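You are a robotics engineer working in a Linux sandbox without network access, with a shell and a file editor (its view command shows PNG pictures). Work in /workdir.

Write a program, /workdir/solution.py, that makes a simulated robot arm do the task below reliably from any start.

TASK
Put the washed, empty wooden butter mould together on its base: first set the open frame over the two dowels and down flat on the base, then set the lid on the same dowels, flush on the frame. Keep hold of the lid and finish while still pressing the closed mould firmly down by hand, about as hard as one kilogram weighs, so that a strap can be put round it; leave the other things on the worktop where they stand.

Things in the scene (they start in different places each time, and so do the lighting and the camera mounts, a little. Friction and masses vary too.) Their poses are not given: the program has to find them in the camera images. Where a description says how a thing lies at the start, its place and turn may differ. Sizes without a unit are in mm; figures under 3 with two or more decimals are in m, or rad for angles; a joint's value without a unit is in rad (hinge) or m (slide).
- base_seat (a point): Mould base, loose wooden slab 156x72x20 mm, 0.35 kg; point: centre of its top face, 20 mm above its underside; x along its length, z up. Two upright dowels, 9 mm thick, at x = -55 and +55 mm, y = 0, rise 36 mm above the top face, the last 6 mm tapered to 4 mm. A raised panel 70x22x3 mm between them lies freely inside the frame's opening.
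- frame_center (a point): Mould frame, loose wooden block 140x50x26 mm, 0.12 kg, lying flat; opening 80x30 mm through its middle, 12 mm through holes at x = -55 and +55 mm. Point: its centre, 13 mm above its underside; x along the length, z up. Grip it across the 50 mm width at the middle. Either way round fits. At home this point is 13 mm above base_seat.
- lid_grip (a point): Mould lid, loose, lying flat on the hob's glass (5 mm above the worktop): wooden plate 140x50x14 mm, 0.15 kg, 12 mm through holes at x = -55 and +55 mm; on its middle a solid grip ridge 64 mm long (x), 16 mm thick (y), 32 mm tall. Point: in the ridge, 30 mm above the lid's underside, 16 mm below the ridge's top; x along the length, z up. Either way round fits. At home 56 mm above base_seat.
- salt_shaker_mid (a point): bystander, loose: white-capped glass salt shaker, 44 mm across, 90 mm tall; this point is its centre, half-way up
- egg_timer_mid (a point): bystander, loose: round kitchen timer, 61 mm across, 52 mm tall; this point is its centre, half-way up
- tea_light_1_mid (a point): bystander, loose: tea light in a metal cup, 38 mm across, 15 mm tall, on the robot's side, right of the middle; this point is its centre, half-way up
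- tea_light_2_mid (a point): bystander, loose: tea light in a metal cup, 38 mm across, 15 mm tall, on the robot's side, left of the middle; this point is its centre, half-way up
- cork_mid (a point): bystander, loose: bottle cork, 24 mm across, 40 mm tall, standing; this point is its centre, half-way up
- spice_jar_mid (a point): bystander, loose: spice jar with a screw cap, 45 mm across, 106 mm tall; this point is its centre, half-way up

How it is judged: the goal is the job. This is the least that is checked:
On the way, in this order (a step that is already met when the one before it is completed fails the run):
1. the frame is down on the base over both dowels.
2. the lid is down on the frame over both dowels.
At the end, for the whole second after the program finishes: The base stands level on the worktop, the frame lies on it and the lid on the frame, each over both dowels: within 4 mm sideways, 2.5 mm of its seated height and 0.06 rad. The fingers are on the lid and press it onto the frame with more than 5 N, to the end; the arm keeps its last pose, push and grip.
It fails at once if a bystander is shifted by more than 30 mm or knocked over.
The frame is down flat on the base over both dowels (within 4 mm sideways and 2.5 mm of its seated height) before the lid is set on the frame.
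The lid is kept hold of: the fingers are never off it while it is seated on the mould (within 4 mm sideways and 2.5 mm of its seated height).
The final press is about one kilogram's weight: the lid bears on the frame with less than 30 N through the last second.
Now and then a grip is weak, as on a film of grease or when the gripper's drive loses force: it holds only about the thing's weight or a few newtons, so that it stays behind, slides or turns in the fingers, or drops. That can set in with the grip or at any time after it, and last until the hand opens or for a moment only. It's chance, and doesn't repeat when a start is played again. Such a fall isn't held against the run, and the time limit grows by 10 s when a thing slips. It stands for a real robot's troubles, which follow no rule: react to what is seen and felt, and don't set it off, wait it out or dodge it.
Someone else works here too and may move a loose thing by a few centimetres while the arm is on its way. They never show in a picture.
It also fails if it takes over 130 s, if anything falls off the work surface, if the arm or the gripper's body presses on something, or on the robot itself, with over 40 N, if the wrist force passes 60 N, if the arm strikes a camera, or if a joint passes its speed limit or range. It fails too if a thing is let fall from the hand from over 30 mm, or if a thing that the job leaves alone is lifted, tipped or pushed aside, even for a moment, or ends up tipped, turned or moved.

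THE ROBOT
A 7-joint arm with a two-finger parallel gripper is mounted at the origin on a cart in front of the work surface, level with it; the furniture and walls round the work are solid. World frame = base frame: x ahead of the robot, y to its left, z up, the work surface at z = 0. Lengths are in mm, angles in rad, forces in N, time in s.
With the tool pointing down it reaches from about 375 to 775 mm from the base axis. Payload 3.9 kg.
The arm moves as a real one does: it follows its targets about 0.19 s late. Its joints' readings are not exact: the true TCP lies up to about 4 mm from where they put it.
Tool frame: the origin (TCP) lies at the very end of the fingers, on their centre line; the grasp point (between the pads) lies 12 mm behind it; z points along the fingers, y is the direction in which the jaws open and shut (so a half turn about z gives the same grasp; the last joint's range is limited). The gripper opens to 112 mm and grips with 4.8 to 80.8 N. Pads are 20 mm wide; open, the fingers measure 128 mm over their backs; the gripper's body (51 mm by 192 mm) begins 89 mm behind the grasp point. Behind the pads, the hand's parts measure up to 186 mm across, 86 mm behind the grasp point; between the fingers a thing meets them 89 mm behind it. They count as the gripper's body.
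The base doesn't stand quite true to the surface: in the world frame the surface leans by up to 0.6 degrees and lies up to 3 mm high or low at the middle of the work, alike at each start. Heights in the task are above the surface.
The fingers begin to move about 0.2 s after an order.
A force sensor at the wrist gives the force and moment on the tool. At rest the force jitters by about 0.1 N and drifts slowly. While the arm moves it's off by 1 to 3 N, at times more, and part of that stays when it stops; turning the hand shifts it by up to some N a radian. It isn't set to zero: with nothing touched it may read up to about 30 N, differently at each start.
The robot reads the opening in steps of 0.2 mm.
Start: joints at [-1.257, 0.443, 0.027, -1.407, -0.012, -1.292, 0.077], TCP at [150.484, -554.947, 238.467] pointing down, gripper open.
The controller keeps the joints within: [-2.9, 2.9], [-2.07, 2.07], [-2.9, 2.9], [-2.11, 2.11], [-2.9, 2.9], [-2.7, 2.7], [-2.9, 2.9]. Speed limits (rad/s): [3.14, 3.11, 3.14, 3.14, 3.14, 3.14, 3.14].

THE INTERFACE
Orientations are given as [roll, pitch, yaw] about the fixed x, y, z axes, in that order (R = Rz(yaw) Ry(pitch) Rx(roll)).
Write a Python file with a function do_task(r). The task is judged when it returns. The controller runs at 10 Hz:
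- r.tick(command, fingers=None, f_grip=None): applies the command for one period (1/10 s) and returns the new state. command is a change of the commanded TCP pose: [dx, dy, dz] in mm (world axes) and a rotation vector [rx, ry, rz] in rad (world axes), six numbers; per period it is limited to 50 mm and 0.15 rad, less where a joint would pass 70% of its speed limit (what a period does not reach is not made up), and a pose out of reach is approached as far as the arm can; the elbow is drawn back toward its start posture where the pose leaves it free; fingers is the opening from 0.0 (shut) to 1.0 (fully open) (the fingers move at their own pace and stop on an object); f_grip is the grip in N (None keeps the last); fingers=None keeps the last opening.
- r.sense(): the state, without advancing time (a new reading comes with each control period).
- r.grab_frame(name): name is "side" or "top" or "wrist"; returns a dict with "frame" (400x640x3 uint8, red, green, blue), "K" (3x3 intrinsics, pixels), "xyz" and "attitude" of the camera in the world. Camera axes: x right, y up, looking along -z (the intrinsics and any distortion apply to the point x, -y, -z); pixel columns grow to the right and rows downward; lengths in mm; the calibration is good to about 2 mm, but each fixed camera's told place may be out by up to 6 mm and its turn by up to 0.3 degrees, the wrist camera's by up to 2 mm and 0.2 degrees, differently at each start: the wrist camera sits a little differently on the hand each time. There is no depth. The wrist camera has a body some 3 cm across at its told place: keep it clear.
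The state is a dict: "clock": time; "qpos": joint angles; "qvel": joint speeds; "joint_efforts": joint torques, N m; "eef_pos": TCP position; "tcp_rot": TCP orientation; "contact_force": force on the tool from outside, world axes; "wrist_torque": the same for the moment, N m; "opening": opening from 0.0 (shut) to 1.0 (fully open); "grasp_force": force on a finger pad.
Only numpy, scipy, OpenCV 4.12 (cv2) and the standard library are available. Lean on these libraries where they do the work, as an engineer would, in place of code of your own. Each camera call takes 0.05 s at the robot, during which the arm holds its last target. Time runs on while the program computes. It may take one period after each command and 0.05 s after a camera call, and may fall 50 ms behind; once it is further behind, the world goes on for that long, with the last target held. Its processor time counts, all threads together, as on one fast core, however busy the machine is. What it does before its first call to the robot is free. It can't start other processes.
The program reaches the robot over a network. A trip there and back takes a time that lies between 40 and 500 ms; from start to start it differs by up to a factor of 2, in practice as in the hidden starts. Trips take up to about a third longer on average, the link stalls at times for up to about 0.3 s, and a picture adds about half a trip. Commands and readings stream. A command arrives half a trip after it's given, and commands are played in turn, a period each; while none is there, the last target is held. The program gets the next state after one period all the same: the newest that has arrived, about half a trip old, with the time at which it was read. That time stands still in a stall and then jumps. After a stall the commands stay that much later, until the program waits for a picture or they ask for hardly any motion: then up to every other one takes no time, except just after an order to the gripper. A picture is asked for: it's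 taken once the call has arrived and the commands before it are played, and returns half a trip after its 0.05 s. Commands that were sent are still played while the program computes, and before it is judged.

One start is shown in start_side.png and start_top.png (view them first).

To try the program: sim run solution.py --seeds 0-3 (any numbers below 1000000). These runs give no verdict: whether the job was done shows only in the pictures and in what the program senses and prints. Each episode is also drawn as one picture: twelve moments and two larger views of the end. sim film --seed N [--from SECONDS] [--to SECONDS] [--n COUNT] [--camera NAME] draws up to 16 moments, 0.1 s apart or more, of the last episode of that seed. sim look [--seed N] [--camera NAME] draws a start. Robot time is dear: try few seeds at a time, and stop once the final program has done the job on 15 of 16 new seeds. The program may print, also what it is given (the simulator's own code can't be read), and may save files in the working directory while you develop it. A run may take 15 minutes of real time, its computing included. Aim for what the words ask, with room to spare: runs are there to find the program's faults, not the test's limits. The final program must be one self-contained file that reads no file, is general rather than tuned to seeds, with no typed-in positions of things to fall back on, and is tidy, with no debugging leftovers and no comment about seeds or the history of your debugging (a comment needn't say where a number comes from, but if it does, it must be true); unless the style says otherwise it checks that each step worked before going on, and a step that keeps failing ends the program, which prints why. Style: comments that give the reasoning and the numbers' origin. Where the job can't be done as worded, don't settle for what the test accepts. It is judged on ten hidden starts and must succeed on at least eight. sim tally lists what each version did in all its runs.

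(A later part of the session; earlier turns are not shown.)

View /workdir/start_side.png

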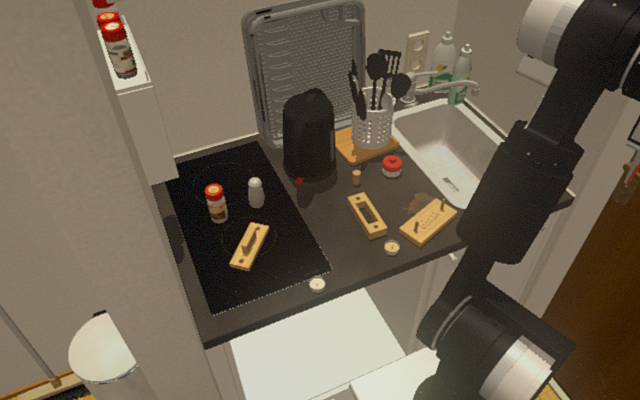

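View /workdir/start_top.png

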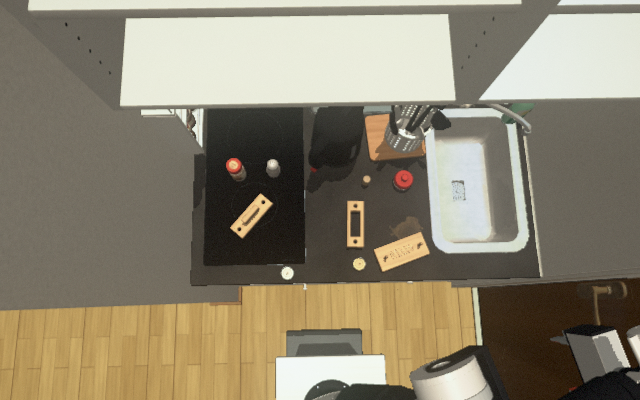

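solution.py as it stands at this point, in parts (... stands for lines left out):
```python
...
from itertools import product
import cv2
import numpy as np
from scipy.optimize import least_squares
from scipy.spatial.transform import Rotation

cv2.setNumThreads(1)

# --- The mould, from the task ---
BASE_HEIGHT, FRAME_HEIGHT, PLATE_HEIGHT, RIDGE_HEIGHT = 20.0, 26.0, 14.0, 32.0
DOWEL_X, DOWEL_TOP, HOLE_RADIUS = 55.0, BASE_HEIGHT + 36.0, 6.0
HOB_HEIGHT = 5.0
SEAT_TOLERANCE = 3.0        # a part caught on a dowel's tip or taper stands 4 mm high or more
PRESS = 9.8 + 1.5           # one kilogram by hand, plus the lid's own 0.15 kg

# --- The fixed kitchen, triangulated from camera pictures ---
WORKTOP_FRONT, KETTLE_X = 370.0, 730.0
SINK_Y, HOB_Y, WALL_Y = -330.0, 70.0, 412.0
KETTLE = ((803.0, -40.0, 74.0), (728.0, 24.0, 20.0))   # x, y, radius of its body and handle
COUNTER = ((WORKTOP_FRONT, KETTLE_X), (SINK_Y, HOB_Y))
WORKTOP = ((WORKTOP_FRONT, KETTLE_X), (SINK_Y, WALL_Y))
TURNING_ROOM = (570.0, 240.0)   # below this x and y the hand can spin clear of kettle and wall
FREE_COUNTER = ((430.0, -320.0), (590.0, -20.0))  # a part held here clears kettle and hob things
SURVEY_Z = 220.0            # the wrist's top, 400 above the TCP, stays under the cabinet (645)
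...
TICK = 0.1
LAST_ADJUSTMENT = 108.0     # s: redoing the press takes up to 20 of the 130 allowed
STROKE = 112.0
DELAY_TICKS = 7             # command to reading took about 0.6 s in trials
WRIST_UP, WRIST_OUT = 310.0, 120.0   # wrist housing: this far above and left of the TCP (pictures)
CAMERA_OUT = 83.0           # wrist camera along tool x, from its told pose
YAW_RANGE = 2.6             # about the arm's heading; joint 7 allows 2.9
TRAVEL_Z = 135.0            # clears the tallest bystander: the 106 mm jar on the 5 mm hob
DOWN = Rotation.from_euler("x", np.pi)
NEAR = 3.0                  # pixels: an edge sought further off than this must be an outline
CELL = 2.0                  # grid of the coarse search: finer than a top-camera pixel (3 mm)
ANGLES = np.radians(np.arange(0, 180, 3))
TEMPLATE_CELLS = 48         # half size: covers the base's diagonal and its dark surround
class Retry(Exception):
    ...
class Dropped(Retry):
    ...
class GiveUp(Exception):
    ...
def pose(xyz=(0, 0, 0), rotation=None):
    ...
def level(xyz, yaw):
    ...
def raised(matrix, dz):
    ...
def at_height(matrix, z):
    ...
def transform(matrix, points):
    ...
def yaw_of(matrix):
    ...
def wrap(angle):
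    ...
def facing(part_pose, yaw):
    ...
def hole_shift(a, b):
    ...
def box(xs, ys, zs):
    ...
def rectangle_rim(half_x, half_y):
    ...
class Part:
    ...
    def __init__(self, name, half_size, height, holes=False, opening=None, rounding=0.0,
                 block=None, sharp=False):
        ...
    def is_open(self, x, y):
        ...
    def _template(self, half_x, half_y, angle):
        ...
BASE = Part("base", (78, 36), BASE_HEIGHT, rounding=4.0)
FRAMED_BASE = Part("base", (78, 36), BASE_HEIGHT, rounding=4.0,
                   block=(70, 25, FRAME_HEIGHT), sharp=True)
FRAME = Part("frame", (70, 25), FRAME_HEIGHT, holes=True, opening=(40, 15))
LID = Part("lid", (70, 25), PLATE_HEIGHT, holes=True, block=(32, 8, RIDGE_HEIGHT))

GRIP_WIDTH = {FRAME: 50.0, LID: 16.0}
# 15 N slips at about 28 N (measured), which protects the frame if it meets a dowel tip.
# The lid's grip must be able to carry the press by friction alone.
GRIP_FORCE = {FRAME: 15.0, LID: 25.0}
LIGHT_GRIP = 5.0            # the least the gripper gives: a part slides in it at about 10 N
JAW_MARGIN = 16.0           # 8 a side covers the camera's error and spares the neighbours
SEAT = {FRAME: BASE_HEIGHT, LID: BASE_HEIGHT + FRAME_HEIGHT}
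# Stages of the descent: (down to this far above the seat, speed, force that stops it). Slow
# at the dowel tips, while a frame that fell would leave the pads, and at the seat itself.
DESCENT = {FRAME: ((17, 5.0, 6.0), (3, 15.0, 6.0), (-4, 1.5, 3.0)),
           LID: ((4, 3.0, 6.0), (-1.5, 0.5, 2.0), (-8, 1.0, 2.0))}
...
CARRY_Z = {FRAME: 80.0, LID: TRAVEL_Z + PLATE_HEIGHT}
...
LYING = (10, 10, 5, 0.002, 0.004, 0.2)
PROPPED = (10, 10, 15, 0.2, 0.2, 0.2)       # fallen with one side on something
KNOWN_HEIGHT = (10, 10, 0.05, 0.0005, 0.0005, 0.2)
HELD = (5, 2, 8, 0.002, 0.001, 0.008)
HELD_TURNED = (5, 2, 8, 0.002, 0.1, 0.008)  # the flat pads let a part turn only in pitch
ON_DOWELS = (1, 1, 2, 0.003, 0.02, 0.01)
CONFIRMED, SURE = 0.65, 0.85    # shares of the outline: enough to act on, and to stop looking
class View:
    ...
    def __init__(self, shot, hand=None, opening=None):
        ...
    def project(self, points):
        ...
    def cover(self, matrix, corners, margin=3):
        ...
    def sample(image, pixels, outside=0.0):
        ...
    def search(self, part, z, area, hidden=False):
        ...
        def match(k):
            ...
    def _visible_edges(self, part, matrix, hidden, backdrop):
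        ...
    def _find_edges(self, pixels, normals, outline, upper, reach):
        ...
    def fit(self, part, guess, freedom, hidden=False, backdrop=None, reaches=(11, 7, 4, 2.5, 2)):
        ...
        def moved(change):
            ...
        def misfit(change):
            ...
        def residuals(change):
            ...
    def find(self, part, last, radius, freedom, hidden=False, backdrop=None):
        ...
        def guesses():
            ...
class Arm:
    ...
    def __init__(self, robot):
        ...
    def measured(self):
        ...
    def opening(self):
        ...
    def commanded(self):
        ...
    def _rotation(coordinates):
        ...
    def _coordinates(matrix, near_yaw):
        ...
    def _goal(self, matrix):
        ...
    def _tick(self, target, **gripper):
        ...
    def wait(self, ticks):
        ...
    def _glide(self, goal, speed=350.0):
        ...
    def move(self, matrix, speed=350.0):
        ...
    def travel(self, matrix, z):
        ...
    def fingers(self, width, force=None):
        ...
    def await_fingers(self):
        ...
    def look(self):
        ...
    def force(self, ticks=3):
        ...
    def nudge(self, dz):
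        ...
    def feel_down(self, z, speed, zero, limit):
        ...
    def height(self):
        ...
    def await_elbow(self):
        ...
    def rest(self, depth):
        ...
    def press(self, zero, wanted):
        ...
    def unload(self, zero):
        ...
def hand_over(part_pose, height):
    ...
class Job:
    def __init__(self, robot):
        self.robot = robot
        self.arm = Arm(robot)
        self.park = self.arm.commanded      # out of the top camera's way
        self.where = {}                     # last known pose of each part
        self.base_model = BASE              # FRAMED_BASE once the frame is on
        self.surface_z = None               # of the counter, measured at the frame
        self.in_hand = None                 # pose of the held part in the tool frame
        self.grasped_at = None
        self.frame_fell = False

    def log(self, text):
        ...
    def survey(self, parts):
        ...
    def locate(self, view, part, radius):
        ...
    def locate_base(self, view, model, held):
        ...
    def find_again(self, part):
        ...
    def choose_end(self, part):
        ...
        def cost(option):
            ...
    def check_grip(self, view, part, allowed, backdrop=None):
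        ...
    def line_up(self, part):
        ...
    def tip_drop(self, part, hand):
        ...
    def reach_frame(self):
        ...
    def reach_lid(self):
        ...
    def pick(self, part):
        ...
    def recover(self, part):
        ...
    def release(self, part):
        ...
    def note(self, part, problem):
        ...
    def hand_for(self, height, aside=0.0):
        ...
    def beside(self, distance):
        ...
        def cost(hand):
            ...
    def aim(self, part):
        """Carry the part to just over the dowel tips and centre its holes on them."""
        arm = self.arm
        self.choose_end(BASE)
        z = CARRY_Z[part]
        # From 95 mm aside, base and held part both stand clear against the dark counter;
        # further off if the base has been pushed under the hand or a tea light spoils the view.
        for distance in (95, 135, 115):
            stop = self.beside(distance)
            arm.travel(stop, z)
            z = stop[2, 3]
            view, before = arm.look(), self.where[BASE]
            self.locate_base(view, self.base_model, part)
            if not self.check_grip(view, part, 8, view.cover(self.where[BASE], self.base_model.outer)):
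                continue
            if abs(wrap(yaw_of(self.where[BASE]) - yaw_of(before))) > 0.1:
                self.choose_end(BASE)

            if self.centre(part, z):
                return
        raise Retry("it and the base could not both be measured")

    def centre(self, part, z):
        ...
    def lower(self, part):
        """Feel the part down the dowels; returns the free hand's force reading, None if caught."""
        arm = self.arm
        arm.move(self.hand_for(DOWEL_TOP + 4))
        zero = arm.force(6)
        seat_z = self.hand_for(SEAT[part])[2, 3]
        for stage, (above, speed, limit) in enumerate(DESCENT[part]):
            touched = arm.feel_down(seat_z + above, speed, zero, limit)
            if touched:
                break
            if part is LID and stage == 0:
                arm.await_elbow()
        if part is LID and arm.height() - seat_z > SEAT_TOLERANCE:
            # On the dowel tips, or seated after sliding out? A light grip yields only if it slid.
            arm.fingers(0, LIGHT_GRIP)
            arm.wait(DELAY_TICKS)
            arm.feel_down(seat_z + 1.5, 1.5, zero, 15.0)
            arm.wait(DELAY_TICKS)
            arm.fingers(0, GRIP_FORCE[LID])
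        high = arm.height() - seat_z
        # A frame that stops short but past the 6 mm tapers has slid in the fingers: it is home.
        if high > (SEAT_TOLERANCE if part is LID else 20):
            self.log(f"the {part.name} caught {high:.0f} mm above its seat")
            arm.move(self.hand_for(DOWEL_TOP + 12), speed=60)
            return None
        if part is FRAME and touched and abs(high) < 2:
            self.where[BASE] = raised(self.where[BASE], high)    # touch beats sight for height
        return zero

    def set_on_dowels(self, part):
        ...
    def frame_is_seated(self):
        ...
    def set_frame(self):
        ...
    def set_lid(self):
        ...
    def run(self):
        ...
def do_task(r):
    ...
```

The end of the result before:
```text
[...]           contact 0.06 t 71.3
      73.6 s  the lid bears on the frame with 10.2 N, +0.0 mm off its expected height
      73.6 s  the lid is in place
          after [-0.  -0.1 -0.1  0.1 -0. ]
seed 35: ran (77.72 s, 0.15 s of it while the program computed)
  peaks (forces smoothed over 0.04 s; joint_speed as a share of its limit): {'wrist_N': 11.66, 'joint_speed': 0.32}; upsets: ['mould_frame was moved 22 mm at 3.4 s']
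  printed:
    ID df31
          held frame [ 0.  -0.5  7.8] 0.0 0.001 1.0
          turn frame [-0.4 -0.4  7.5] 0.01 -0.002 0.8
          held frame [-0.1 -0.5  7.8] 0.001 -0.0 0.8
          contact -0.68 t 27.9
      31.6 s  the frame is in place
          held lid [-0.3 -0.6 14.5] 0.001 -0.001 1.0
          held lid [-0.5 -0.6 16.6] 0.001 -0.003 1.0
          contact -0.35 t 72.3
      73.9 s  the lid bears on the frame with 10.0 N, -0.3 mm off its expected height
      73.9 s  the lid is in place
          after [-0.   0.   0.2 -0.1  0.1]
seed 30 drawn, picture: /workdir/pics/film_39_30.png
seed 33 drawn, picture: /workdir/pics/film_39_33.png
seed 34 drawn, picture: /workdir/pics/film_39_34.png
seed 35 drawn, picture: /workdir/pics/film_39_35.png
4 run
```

```bash
cd /workdir; python3 - <<'E'
s=open('solution.py').read()
def rep(a,b):
    global s
    assert s.count(a)==1,a
    s=s.replace(a,b)
rep('''        zero = arm.force(6)
''','''        zero = arm.force(6)
        if abs(zero - self.free_force) > 3:     # already touching: the part has slid down
            zero = self.free_force
''')
rep('''            view, before = arm.look(), self.where[BASE]
''','''            view, before = arm.look(), self.where[BASE]
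            self.free_force = arm.force(1)
''')
rep("        self.frame_fell = False\n","        self.free_force = None              # force reading with the held part touching nothing\n        self.frame_fell = False\n")
rep("LID: 25.0}","LID: 20.0}")
rep("SEAT_TOLERANCE = 3.0        # a part caught on a dowel's tip or taper stands 4 mm high or more","SEAT_TOLERANCE = 4.0        # a lid caught on a dowel's taper or tip stands 4 to 10 mm high")
rep("abs(high) < 2:","-3 < high < 2:")
open('solution.py','w').write(s)
E
cat solution.py; awk 'length>100{print FILENAME": "FNR}' solution.py; python3 -m pyflakes solution.py 2>&1 | head
```

```text
"""Assemble the butter mould: frame over the dowels, lid on top, then press.

The top camera finds the parts roughly; the wrist camera then measures each by
fitting its known edges. The held part and the base are measured in the same
picture, so the errors of the camera mount and of the joints cancel, which is
what makes the 1.5 mm play between hole and dowel reachable.

Lengths in mm, angles in rad, forces in N. Poses are 4x4 matrices; a part's
origin is the centre of its underside, x along its length, z up.
"""
from itertools import product

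import cv2
import numpy as np
from scipy.optimize import least_squares
from scipy.spatial.transform import Rotation

cv2.setNumThreads(1)

# --- The mould, from the task ---
BASE_HEIGHT, FRAME_HEIGHT, PLATE_HEIGHT, RIDGE_HEIGHT = 20.0, 26.0, 14.0, 32.0
DOWEL_X, DOWEL_TOP, HOLE_RADIUS = 55.0, BASE_HEIGHT + 36.0, 6.0
HOB_HEIGHT = 5.0
SEAT_TOLERANCE = 4.0        # a lid caught on a dowel's taper or tip stands 4 to 10 mm high
PRESS = 9.8 + 1.5           # one kilogram by hand, plus the lid's own 0.15 kg

# --- The fixed kitchen, triangulated from camera pictures ---
WORKTOP_FRONT, KETTLE_X = 370.0, 730.0
SINK_Y, HOB_Y, WALL_Y = -330.0, 70.0, 412.0
KETTLE = ((803.0, -40.0, 74.0), (728.0, 24.0, 20.0))   # x, y, radius of its body and handle
COUNTER = ((WORKTOP_FRONT, KETTLE_X), (SINK_Y, HOB_Y))
WORKTOP = ((WORKTOP_FRONT, KETTLE_X), (SINK_Y, WALL_Y))
TURNING_ROOM = (570.0, 240.0)   # below this x and y the hand can spin clear of kettle and wall
FREE_COUNTER = ((430.0, -320.0), (590.0, -20.0))  # a part held here clears kettle and hob things
SURVEY_Z = 220.0            # the wrist's top, 400 above the TCP, stays under the cabinet (645)

# --- The arm ---
TICK = 0.1
LAST_ADJUSTMENT = 108.0     # s: redoing the press takes up to 20 of the 130 allowed
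STROKE = 112.0
DELAY_TICKS = 7             # command to reading took about 0.6 s in trials
WRIST_UP, WRIST_OUT = 310.0, 120.0   # wrist housing: this far above and left of the TCP (pictures)
CAMERA_OUT = 83.0           # wrist camera along tool x, from its told pose
YAW_RANGE = 2.6             # about the arm's heading; joint 7 allows 2.9
TRAVEL_Z = 135.0            # clears the tallest bystander: the 106 mm jar on the 5 mm hob
DOWN = Rotation.from_euler("x", np.pi)

NEAR = 3.0                  # pixels: an edge sought further off than this must be an outline
CELL = 2.0                  # grid of the coarse search: finer than a top-camera pixel (3 mm)
ANGLES = np.radians(np.arange(0, 180, 3))
TEMPLATE_CELLS = 48         # half size: covers the base's diagonal and its dark surround


class Retry(Exception):
    """A step did not work; it may be tried again."""


class Dropped(Retry):
    """The part has left the fingers."""


class GiveUp(Exception):
    """The job cannot go on."""


# ---------------------------------------------------------------- geometry

def pose(xyz=(0, 0, 0), rotation=None):
    matrix = np.eye(4)
    matrix[:3, 3] = xyz
    if rotation is not None:
        matrix[:3, :3] = rotation.as_matrix()
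    return matrix


def level(xyz, yaw):
    return pose(xyz, Rotation.from_euler("z", yaw))


def raised(matrix, dz):
    return pose((0, 0, dz)) @ matrix


def at_height(matrix, z):
    return raised(matrix, z - matrix[2, 3])


def transform(matrix, points):
    return points @ matrix[:3, :3].T + matrix[:3, 3]


def yaw_of(matrix):
    return np.arctan2(matrix[1, 0], matrix[0, 0])


def wrap(angle):
    return (angle + np.pi) % (2 * np.pi) - np.pi


def facing(part_pose, yaw):
    """Of a part's two equivalent poses, the one whose x axis is nearer to yaw."""
    flip = abs(wrap(yaw_of(part_pose) - yaw)) > np.pi / 2
    return part_pose @ level((0, 0, 0), np.pi * flip)


def hole_shift(a, b):
    """How far the two holes lie apart between two poses of a part (2x3)."""
    holes = np.array([[DOWEL_X, 0, 0], [-DOWEL_X, 0, 0]])
    return transform(a, holes) - transform(b, holes)


def box(xs, ys, zs):
    return np.array(list(product(xs, ys, zs)), float)


# ---------------------------------------------------------------- part models

def rectangle_rim(half_x, half_y):
    """Points every 2 mm along a rectangle, short of its corners, with outward normals."""
    rows = []
    for sign in (-1, 1):
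        rows += [(x, sign * half_y, 0, sign) for x in np.arange(4 - half_x, half_x - 3, 2)]
        rows += [(sign * half_x, y, sign, 0) for y in np.arange(4 - half_y, half_y - 3, 2)]
    return np.array(rows, float)


class Part:
    """A slab with through openings: edge samples to fit and templates to search with.

    `block` is a box (half x, half y, height) standing on the slab. It hides edges behind it,
    and its own edges are sampled too if they are `sharp`.
    """

    def __init__(self, name, half_size, height, holes=False, opening=None, rounding=0.0,
                 block=None, sharp=False):
        self.name, self.height, self.holes, self.opening = name, height, holes, opening
        half_x, half_y = half_size
        low, high = rounding / 2, height - rounding
        self.slab = self.outer = box((-half_x, half_x), (-half_y, half_y), (low, high))
        self.block = None

        rims = [(rectangle_rim(half_x, half_y), low, high, "outer")]
        if opening:
            rims.append((rectangle_rim(*opening) * (1, 1, -1, -1), low, high, "inner"))
        if holes:
            turn = np.linspace(0, 2 * np.pi, 24, endpoint=False)
            radial = np.c_[np.cos(turn), np.sin(turn)]
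            rims += [(np.c_[HOLE_RADIUS * radial + (x, 0), -radial], low, high, "inner")
                     for x in (-DOWEL_X, DOWEL_X)]
        if block:
            x, y, top = *block[:2], height + block[2]
            self.block = box((-x, x), (-y, y), (height, top))
            self.outer = np.vstack([self.slab, self.block])
            if sharp:
                rims.append((rectangle_rim(x, y), height, top, "block"))

        # Each rim sample exists twice: at the top of its wall, then at the foot.
        rim = np.vstack([samples for samples, *_ in rims])
        counts = [len(samples) for samples, *_ in rims]
        feet, tops, kinds = (np.repeat(column, counts) for column in list(zip(*rims))[1:])
        self.points = np.c_[np.tile(rim[:, :2], (2, 1)), np.r_[tops, feet]]
        self.normals = np.c_[np.tile(rim[:, 2:], (2, 1)), np.zeros(2 * len(rim))]
        self.upper = np.arange(2 * len(rim)) < len(rim)
        self.inner, self.on_block = np.tile(kinds == "inner", 2), np.tile(kinds == "block", 2)
        self.templates = [self._template(half_x, half_y, angle) for angle in ANGLES]

    def is_open(self, x, y):
        """Is there a way through the slab at (x, y)?"""
        result = self.holes & (np.hypot(abs(x) - DOWEL_X, y) < HOLE_RADIUS)
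        if self.opening:
            result |= (abs(x) < self.opening[0]) & (abs(y) < self.opening[1])
        return result

    def _template(self, half_x, half_y, angle):
        """Positive on the top face, negative round it and in its openings; a match scores 1."""
        axis = CELL * np.arange(-TEMPLATE_CELLS, TEMPLATE_CELLS + 1)
        u, v = np.meshgrid(axis, axis)
        x, y = u * np.cos(angle) + v * np.sin(angle), v * np.cos(angle) - u * np.sin(angle)
        outside = np.maximum(abs(x) - half_x, abs(y) - half_y)
        dark = ((outside > 0) & (outside < 8)) | self.is_open(x, y)
        wood = (outside <= 0) & ~dark
        return (0.5 * (wood / wood.sum() - dark / dark.sum())).astype(np.float32)


# The base's edges are rounded: its outline fits a slab cut by 4 mm on top and 2 mm below.
BASE = Part("base", (78, 36), BASE_HEIGHT, rounding=4.0)
FRAMED_BASE = Part("base", (78, 36), BASE_HEIGHT, rounding=4.0,
                   block=(70, 25, FRAME_HEIGHT), sharp=True)
FRAME = Part("frame", (70, 25), FRAME_HEIGHT, holes=True, opening=(40, 15))
LID = Part("lid", (70, 25), PLATE_HEIGHT, holes=True, block=(32, 8, RIDGE_HEIGHT))

GRIP_WIDTH = {FRAME: 50.0, LID: 16.0}
# 15 N slips at about 28 N (measured), which protects the frame if it meets a dowel tip.
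# The lid's grip must be able to carry the press by friction alone.
GRIP_FORCE = {FRAME: 15.0, LID: 20.0}
LIGHT_GRIP = 5.0            # the least the gripper gives: a part slides in it at about 10 N
JAW_MARGIN = 16.0           # 8 a side covers the camera's error and spares the neighbours
SEAT = {FRAME: BASE_HEIGHT, LID: BASE_HEIGHT + FRAME_HEIGHT}
# Stages of the descent: (down to this far above the seat, speed, force that stops it). Slow
# at the dowel tips, while a frame that fell would leave the pads, and at the seat itself.
DESCENT = {FRAME: ((17, 5.0, 6.0), (3, 15.0, 6.0), (-4, 1.5, 3.0)),
           LID: ((4, 3.0, 6.0), (-1.5, 0.5, 2.0), (-8, 1.0, 2.0))}
# The frame passes over the dowels and the 52 mm timer; the lid has to leave the hob.
CARRY_Z = {FRAME: 80.0, LID: TRAVEL_Z + PLATE_HEIGHT}

# How far a fit may move from its first guess: x, y, z, roll, pitch, yaw, in the part's axes.
LYING = (10, 10, 5, 0.002, 0.004, 0.2)
PROPPED = (10, 10, 15, 0.2, 0.2, 0.2)       # fallen with one side on something
KNOWN_HEIGHT = (10, 10, 0.05, 0.0005, 0.0005, 0.2)
HELD = (5, 2, 8, 0.002, 0.001, 0.008)
HELD_TURNED = (5, 2, 8, 0.002, 0.1, 0.008)  # the flat pads let a part turn only in pitch
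ON_DOWELS = (1, 1, 2, 0.003, 0.02, 0.01)
CONFIRMED, SURE = 0.65, 0.85    # shares of the outline: enough to act on, and to stop looking


# ---------------------------------------------------------------- vision

class View:
    """One picture with its camera model; `hand` is the TCP pose if it is the wrist's."""

    def __init__(self, shot, hand=None, opening=None):
        rgb = shot["frame"].astype(np.float32)
        # Yellow wood is high in this channel, lit or shaded; the counter and hob are low.
        self.wood = rgb[..., 0] - 0.6 * rgb[..., 2]
        self.bright = rgb[..., 0] + rgb[..., 1] - 0.8 * rgb[..., 2]
        self.K = shot["K"]
        self.eye = np.asarray(shot["xyz"], float)
        self.axes = (Rotation.from_euler("xyz", shot["attitude"]) * DOWN).as_matrix()
        self.hand = hand
        self.hidden = np.zeros(self.wood.shape, bool)
        if hand is not None:
            self.hidden[318:] = True        # the gripper's body fills the rows from 322 on
            for side in (-1, 1):
                for width, zs in ((8, (-55, 0)), (40, (-100, -55))):   # finger, then its carriage
                    ys = side * opening / 2, side * (opening / 2 + width)
                    self.hidden |= self.cover(hand, box((-12, 12), ys, zs), margin=4)

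    def project(self, points):
        camera = (points - self.eye) @ self.axes
        return camera[..., :2] / camera[..., 2:] * self.K[0, 0] + self.K[:2, 2]

    def cover(self, matrix, corners, margin=3):
        """Mask of the pixels that a convex solid covers, grown by margin pixels."""
        hull = cv2.convexHull(np.rint(self.project(transform(matrix, corners))).astype(np.int32))
        mask = np.zeros(self.wood.shape, np.uint8)
        cv2.fillConvexPoly(mask, hull, 1)
        cv2.polylines(mask, [hull], True, 1, 2 * margin + 1)
        return mask.astype(bool)

    @staticmethod
    def sample(image, pixels, outside=0.0):
        return cv2.remap(image.astype(np.float32, copy=False), pixels.astype(np.float32), None,
                         cv2.INTER_LINEAR, borderValue=outside)

    def search(self, part, z, area, hidden=False):
        """Best level pose of a part within area, underside at z, and its score (1 is perfect)."""
        pad = CELL * TEMPLATE_CELLS
        x, y = np.meshgrid(*(np.arange(low - pad, high + pad, CELL) for low, high in area))
        pixels = self.project(np.dstack([x, y, np.full_like(x, z + part.height)]))
        plan = self.sample(self.wood, pixels)
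        seen = self.sample(self.hidden | hidden, pixels, outside=1.0) == 0
        seen &= x > WORKTOP_FRONT           # the floor is wooden too
        if not seen.any():
            return level((x.mean(), y.mean(), z), 0.0), 0.0
        # Most of the plan is bare surface; even shaded wood reads well above it. Unseen counts 0.
        threshold = max(np.percentile(plan[seen], 40) + 35, 60)
        evidence = (np.clip((plan - threshold) / 22, -1, 1) * seen).astype(np.float32)

        def match(k):
            scores = cv2.matchTemplate(evidence, part.templates[k % len(ANGLES)], cv2.TM_CCORR)
            _, score, _, place = cv2.minMaxLoc(scores)
            return score, k, place

        best = max(map(match, range(0, len(ANGLES), 3)))
        score, k, (column, row) = max(best, match(best[1] - 1), match(best[1] + 1))
        return level((x[0, column] + pad, y[row, 0] + pad, z), ANGLES[k % len(ANGLES)]), score

    def _visible_edges(self, part, matrix, hidden, backdrop):
        """Samples in sight: indices, pixels, normals, is outline, uncertainty, has dark beyond."""
        points, upper = part.points, part.upper
        eye = transform(np.linalg.inv(matrix), self.eye)
        pixels = self.project(transform(matrix, points))
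        along = self.project(transform(matrix, points + np.cross(part.normals, (0, 0, 1)))) - pixels
        normals = along[:, ::-1] * (1, -1) / np.linalg.norm(along, axis=1, keepdims=True)

        wall_seen = np.sum((eye - points) * part.normals, axis=1) > 0
        # Where the line of sight crosses the slab's other face tells if it passes through.
        other_z = part.height - points[:, 2:]
        crossing = eye + (points - eye) * (other_z - eye[2]) / (points[:, 2:] - eye[2])
        through = ~part.inner | part.is_open(crossing[:, 0], crossing[:, 1])
        # A thin wall blurs its two edges into one, which is then known only to half its width.
        wall = abs(np.sum((np.roll(pixels, len(pixels) // 2, axis=0) - pixels) * normals, axis=1))
        thin = wall_seen & (wall < 4)

        beyond = (pixels + 2.5 * normals)[None]
        seen = upper | wall_seen & through
        seen &= self.sample(self.hidden | hidden, pixels[None], outside=1.0)[0] == 0
        outline = through & (upper != wall_seen)
        if backdrop is not None:
            outline &= self.sample(backdrop, beyond)[0] < 0.5
        if part.block is not None:
            seen &= part.on_block | (self.sample(self.cover(matrix, part.block), pixels[None])[0] == 0)
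            outline &= ~part.on_block | (self.sample(self.cover(matrix, part.slab, 0), beyond)[0] < 0.5)
        # The top face against the dark is sharp. Dim walls and wood against wood are less so,
        # and a frame on the base has some play.
        sharp = outline & upper & ~part.on_block
        sigma = np.hypot(np.where(sharp, 0.4, 0.8), np.where(thin, wall / 2, 0))
        # A true outline has something darker beyond it than the top face within.
        within = (pixels - (2.5 + wall * ~upper)[:, None] * normals)[None]
        stands_out = self.sample(self.wood, beyond)[0] < 0.8 * self.sample(self.wood, within)[0]
        stands_out |= part.inner            # too little shows through a hole to tell
        return (np.flatnonzero(seen),
< truncated lines 313-638 >
...its pose; False if not seen.

        Half of it may be hidden, too little to judge its height by, so that is kept.
        """
        last = self.where[BASE]
        hidden = view.cover(view.hand @ self.in_hand, held.outer)
        found, support = view.find(model, last, 80, KNOWN_HEIGHT, hidden)
        if support >= CONFIRMED:
            self.where[BASE] = level((*found[:2, 3], last[2, 3]), yaw_of(found))
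        return support >= CONFIRMED

    def find_again(self, part):
        """Look from higher up, then, with the arm out of the way, through the top camera."""
        arm = self.arm
        arm.move(at_height(arm.commanded, SURVEY_Z))
        if not self.locate(arm.look(), part, 200):
            arm.travel(self.park, SURVEY_Z)
            self.survey([BASE, part])
        raise Retry(f"the {part.name} was not where expected")

    def choose_end(self, part):
        """Either way round fits: take the one that suits joint 7 and the wrist camera."""
        def cost(option):
            heading = np.arctan2(option[1, 3], option[0, 3])
            twist = wrap(yaw_of(option) - heading)
            camera_x, camera_y = option[:2, 3] + CAMERA_OUT * option[:2, 0]
            # One unit is a radian of turning. The camera should keep 70 mm from kettle and
            # wall, and stay over the worktop, as the wooden floor spoils outlines.
            crowded = max(camera_x + 70 - KETTLE_X, camera_y + 70 - WALL_Y, 0)
            return (100 * (abs(twist) > YAW_RANGE) + abs(heading + twist - self.arm.target[3])
                    + crowded / 10 + max(WORKTOP_FRONT + 30 - camera_x, 0) / 20)

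        lies = self.where[part]
        self.where[part] = min((lies, facing(lies, yaw_of(lies) + np.pi)), key=cost)

    def check_grip(self, view, part, allowed, backdrop=None):
        """Measure the held part in the hand; False if unclear. Its holes may move by `allowed`."""
        expected = view.hand @ self.in_hand
        found, support = view.fit(part, expected, HELD_TURNED, backdrop=backdrop)
        # Pitch reads only to about 0.025 from above, so believe no turn smaller than twice that.
        if abs(found[:3, 0] @ expected[:3, 2]) < 0.05:
            found, support = view.fit(part, expected, HELD, backdrop=backdrop)
        if support < CONFIRMED:
            return False
        slip = np.linalg.norm(hole_shift(found, expected), axis=1).max()
        if slip > allowed:
            raise Retry(f"it has slipped {slip:.0f} mm in the fingers")
        self.in_hand = np.linalg.inv(view.hand) @ found
        return True

    # --- picking up ---

    def line_up(self, part):
        """Bring the open fingers 12 mm over the part until a close look finds it unmoved."""
        arm = self.arm
        self.choose_end(part)
        arm.travel(at_height(hand_over(self.where[part], 0), TRAVEL_Z), TRAVEL_Z)
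        if not self.locate(arm.look(), part, 90):
            self.find_again(part)
        for _ in range(4):
            if abs(wrap(yaw_of(self.where[part]) - arm.target[3])) > 0.1:
                self.choose_end(part)
            before = self.where[part]
            hover = hand_over(before, part.outer[:, 2].max() + 12)
            far = np.linalg.norm(hover[:2, 3] - arm.target[:2]) > 15
            if far or abs(wrap(yaw_of(hover) - arm.target[3])) > 0.2:
                arm.travel(hover, TRAVEL_Z)
            else:
                arm.move(hover)
            if not self.locate(arm.look(), part, 70):
                raise Retry(f"lost sight of the {part.name}")
            if abs(hole_shift(self.where[part], before)[:, :2]).max() < 5:
                return
            self.log(f"the {part.name} has been moved")
        raise Retry(f"the {part.name} does not stay in its place")

    def tip_drop(self, part, hand):
        """How far the lowest corner of the open fingers (20 x 8 each) lies below the TCP."""
        tilt = abs(self.where[part][:3, 2] @ hand[:3, :2])
        return tilt @ (10, (GRIP_WIDTH[part] + JAW_MARGIN) / 2 + 8)

    def reach_frame(self):
        """Tips 7 mm above the counter: the pads then cover most of the frame's sides."""
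        arm = self.arm
        hand = hand_over(self.where[FRAME], 7)
        hand = raised(hand, max(self.tip_drop(FRAME, hand) - 3, 0))
        if not self.frame_fell:
            arm.move(hand, speed=80)
            return
        # It may now lie against the base or a tea light: feel the way, and grip above them.
        arm.move(hand_over(self.where[FRAME], FRAME_HEIGHT), speed=40)
        if arm.feel_down(hand[2, 3], 3.5, arm.force(DELAY_TICKS), 3.0):
            arm.nudge(arm.height() - arm.target[2] + 1.5)

    def reach_lid(self):
        """Rest the fingertips on the plate beside the ridge: later they carry the press."""
        arm = self.arm
        zero = arm.force()
        # Leaning jaws are centred half-way up the ridge, and their lowest corner lands first.
        hand = hand_over(self.where[LID], PLATE_HEIGHT + RIDGE_HEIGHT / 2)
        hand = hand @ pose((0, 0, RIDGE_HEIGHT / 2))
        hand = raised(hand, self.tip_drop(LID, hand))
        arm.move(raised(hand, 3.5), speed=80)
        arm.wait(DELAY_TICKS)               # braking shows in the force reading
        if not arm.feel_down(hand[2, 3] - 6, 2.0, zero, 2.5):
            raise Retry("the fingertips did not find the lid's plate")
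        arm.nudge(arm.height() - arm.target[2])

    def pick(self, part):
        arm = self.arm
        arm.fingers(GRIP_WIDTH[part] + JAW_MARGIN)
        self.line_up(part)
        if part is LID:
            self.reach_lid()
        else:
            self.reach_frame()
        arm.fingers(0, GRIP_FORCE[FRAME])   # gently: leaning jaws roll the part on its edge
        arm.await_fingers()
        if abs(arm.opening - GRIP_WIDTH[part]) > 6:
            raise Retry(f"the fingers closed to {arm.opening:.1f} mm on the {part.name}")

        # The jaws centre the part and square it, except in pitch.
        self.grasped_at = arm.commanded
        held = np.linalg.inv(arm.measured()) @ self.where[part]
        pitch = Rotation.from_euler("y", np.arctan2(-held[2, 0], held[0, 0]))
        self.in_hand = pose((held[0, 3], 0, held[2, 3]), pitch * DOWN)
        arm.grip_width = GRIP_WIDTH[part]
        arm.move(raised(arm.commanded, 15), speed=60)
        arm.fingers(0, GRIP_FORCE[part])
        if not self.check_grip(arm.look(), part, 7):
            raise Retry("it is not seen square in the fingers")

    def recover(self, part):
        """After a failed step: lay the part back if it is still held, and clear the hand."""
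        arm = self.arm
        try:
            if arm.grip_width:
                over = raised(self.grasped_at, 25)
                if np.linalg.norm(over[:2, 3] - arm.target[:2]) > 5:
                    arm.travel(over, CARRY_Z[part])
                arm.fingers(0, LIGHT_GRIP)  # a slipped part slides back as it lands
                arm.move(raised(self.grasped_at, 2), speed=30)
        except Dropped as problem:
            self.note(part, problem)
        self.release(part)
        arm.move(at_height(arm.commanded, TRAVEL_Z))

    def release(self, part):
        """Open the fingers, unless they are empty: then they may be inside the frame."""
        arm = self.arm
        if arm.grip_width is None:
            arm.await_fingers()
        arm.grip_width = None
        if arm.opening > 2:
            arm.fingers(GRIP_WIDTH[part] + JAW_MARGIN)
            arm.await_fingers()

    def note(self, part, problem):
        self.log(f"{part.name}: {problem}")
        if isinstance(problem, Dropped):
            self.frame_fell |= part is FRAME
            below = self.arm.measured() @ self.in_hand
            self.where[part] = level((*below[:2, 3], 0), yaw_of(below))

    # --- setting on the dowels ---

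    def hand_for(self, height, aside=0.0):
        """Hand pose that holds the part `height` above the base's underside, over the dowels."""
        return self.where[BASE] @ pose((0, aside, height)) @ np.linalg.inv(self.in_hand)

    def beside(self, distance):
        """Hand pose to one side of the base: a side with room, and the nearer if both have it.

        Taking the nearer also avoids carrying a part, which may fall, across the dowels.
        """
        def cost(hand):
            place = hand[:2, 3]
            return (10 * np.linalg.norm(place - np.clip(place, *FREE_COUNTER))
                    + np.linalg.norm(place - self.arm.target[:2]))

        return min((self.hand_for(DOWEL_TOP + 12, side * distance) for side in (-1, 1)), key=cost)

    def aim(self, part):
        """Carry the part to just over the dowel tips and centre its holes on them."""
        arm = self.arm
        self.choose_end(BASE)
        z = CARRY_Z[part]
        # From 95 mm aside, base and held part both stand clear against the dark counter;
        # further off if the base has been pushed under the hand or a tea light spoils the view.
        for distance in (95, 135, 115):
            stop = self.beside(distance)
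            arm.travel(stop, z)
            z = stop[2, 3]
            view, before = arm.look(), self.where[BASE]
            self.free_force = arm.force(1)
            self.locate_base(view, self.base_model, part)
            if not self.check_grip(view, part, 8, view.cover(self.where[BASE], self.base_model.outer)):
                continue
            if abs(wrap(yaw_of(self.where[BASE]) - yaw_of(before))) > 0.1:
                self.choose_end(BASE)

            if self.centre(part, z):
                return
        raise Retry("it and the base could not both be measured")

    def centre(self, part, z):
        """From straight above, an end and a side of the base show: correct until they agree."""
        for _ in range(3):
            before = self.where[BASE]
            self.arm.travel(self.hand_for(DOWEL_TOP + 7), z)
            if not self.locate_base(self.arm.look(), BASE, part):
                break
            shift = abs(hole_shift(self.where[BASE], before)).max()
            if shift < 4:
                return True
            self.log(f"the base is {shift:.0f} mm from where it was seen")
        return False

    def lower(self, part):
        """Feel the part down the dowels; returns the free hand's force reading, None if caught."""
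        arm = self.arm
        arm.move(self.hand_for(DOWEL_TOP + 4))
        zero = arm.force(6)
        if abs(zero - self.free_force) > 3:     # already touching: the part has slid down
            zero = self.free_force
        seat_z = self.hand_for(SEAT[part])[2, 3]
        for stage, (above, speed, limit) in enumerate(DESCENT[part]):
            touched = arm.feel_down(seat_z + above, speed, zero, limit)
            if touched:
                break
            if part is LID and stage == 0:
                arm.await_elbow()
        if part is LID and arm.height() - seat_z > SEAT_TOLERANCE:
            # On the dowel tips, or seated after sliding out? A light grip yields only if it slid.
            arm.fingers(0, LIGHT_GRIP)
            arm.wait(DELAY_TICKS)
            arm.feel_down(seat_z + 1.5, 1.5, zero, 15.0)
            arm.wait(DELAY_TICKS)
            arm.fingers(0, GRIP_FORCE[LID])
        high = arm.height() - seat_z
        # A frame that stops short but past the 6 mm tapers has slid in the fingers: it is home.
        if high > (SEAT_TOLERANCE if part is LID else 20):
            self.log(f"the {part.name} caught {high:.0f} mm above its seat")
            arm.move(self.hand_for(DOWEL_TOP + 12), speed=60)
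            return None
        if part is FRAME and touched and -3 < high < 2:
            self.where[BASE] = raised(self.where[BASE], high)    # touch beats sight for height
        return zero

    def set_on_dowels(self, part):
        for _ in range(2):
            self.aim(part)
            zero = self.lower(part)
            if zero is not None:
                return zero
        raise Retry("it does not go over the dowels")

    def frame_is_seated(self):
        """Seen from the side, the frame's far edge stands out past the base by its height."""
        for distance in (115, 145):
            stop = self.beside(distance)
            self.arm.travel(stop, stop[2, 3])
            view = self.arm.look()
            base, base_support = view.fit(FRAMED_BASE, self.where[BASE], KNOWN_HEIGHT)
            home = raised(base, BASE_HEIGHT)
            found, support = view.fit(FRAME, home, ON_DOWELS,
                                      backdrop=view.cover(base, BASE.slab, 0), reaches=(4, 2.5, 2))
            if min(support, base_support) > 0.6 and abs(hole_shift(found, home)).max() < 3:
                return True
        return False

    def set_frame(self):
        arm = self.arm
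        self.pick(FRAME)
        if self.surface_z is None:
            self.surface_z = self.where[FRAME][2, 3]
            self.where[BASE] = at_height(self.where[BASE], self.surface_z)
        try:
            self.set_on_dowels(FRAME)
            arm.nudge(arm.height() - arm.target[2] + 0.5)
        except Dropped as problem:
            if np.linalg.norm((arm.measured() - self.hand_for(0))[:2, 3]) > 10:
                raise
            self.note(FRAME, problem)       # right over the dowels: it may have slid home
        self.release(FRAME)
        if not self.frame_is_seated():
            self.where[FRAME] = self.where[BASE]
            raise Retry("it is not down on the base")
        self.base_model = FRAMED_BASE

    def set_lid(self):
        """From its first touch on the frame the lid is never let go, whatever happens."""
        arm = self.arm
        self.pick(LID)
        zero = self.set_on_dowels(LID)
        force = arm.press(zero, PRESS)
        for _ in range(3):
            if -2.5 < force - PRESS < 3.5 or arm.state["clock"] > LAST_ADJUSTMENT:
                break
            if force > PRESS:
                arm.unload(zero)
            force = arm.press(zero, PRESS)
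        high = arm.height() - self.hand_for(SEAT[LID])[2, 3]
        if high > SEAT_TOLERANCE or abs(force - PRESS) > 5:
            raise GiveUp(f"the lid bears {force:.1f} N, {high:.1f} mm above its seat")
        self.log(f"the lid bears on the frame with {force:.1f} N, {high:+.1f} mm off its expected height")

    def run(self):
        self.survey([BASE, FRAME, LID])
        for part, step in ((FRAME, self.set_frame), (LID, self.set_lid)):
            for _ in range(5):
                try:
                    step()
                    self.log(f"the {part.name} is in place")
                    break
                except Retry as problem:
                    self.note(part, problem)
                    self.recover(part)
            else:
                raise GiveUp(f"the {part.name} could not be put in place in five tries")


def do_task(r):
    try:
        Job(r).run()
    except GiveUp as reason:
        print(f"Stopped: {reason}")
solution.py: 302
solution.py: 303
solution.py: 834
solution.py: 943
```

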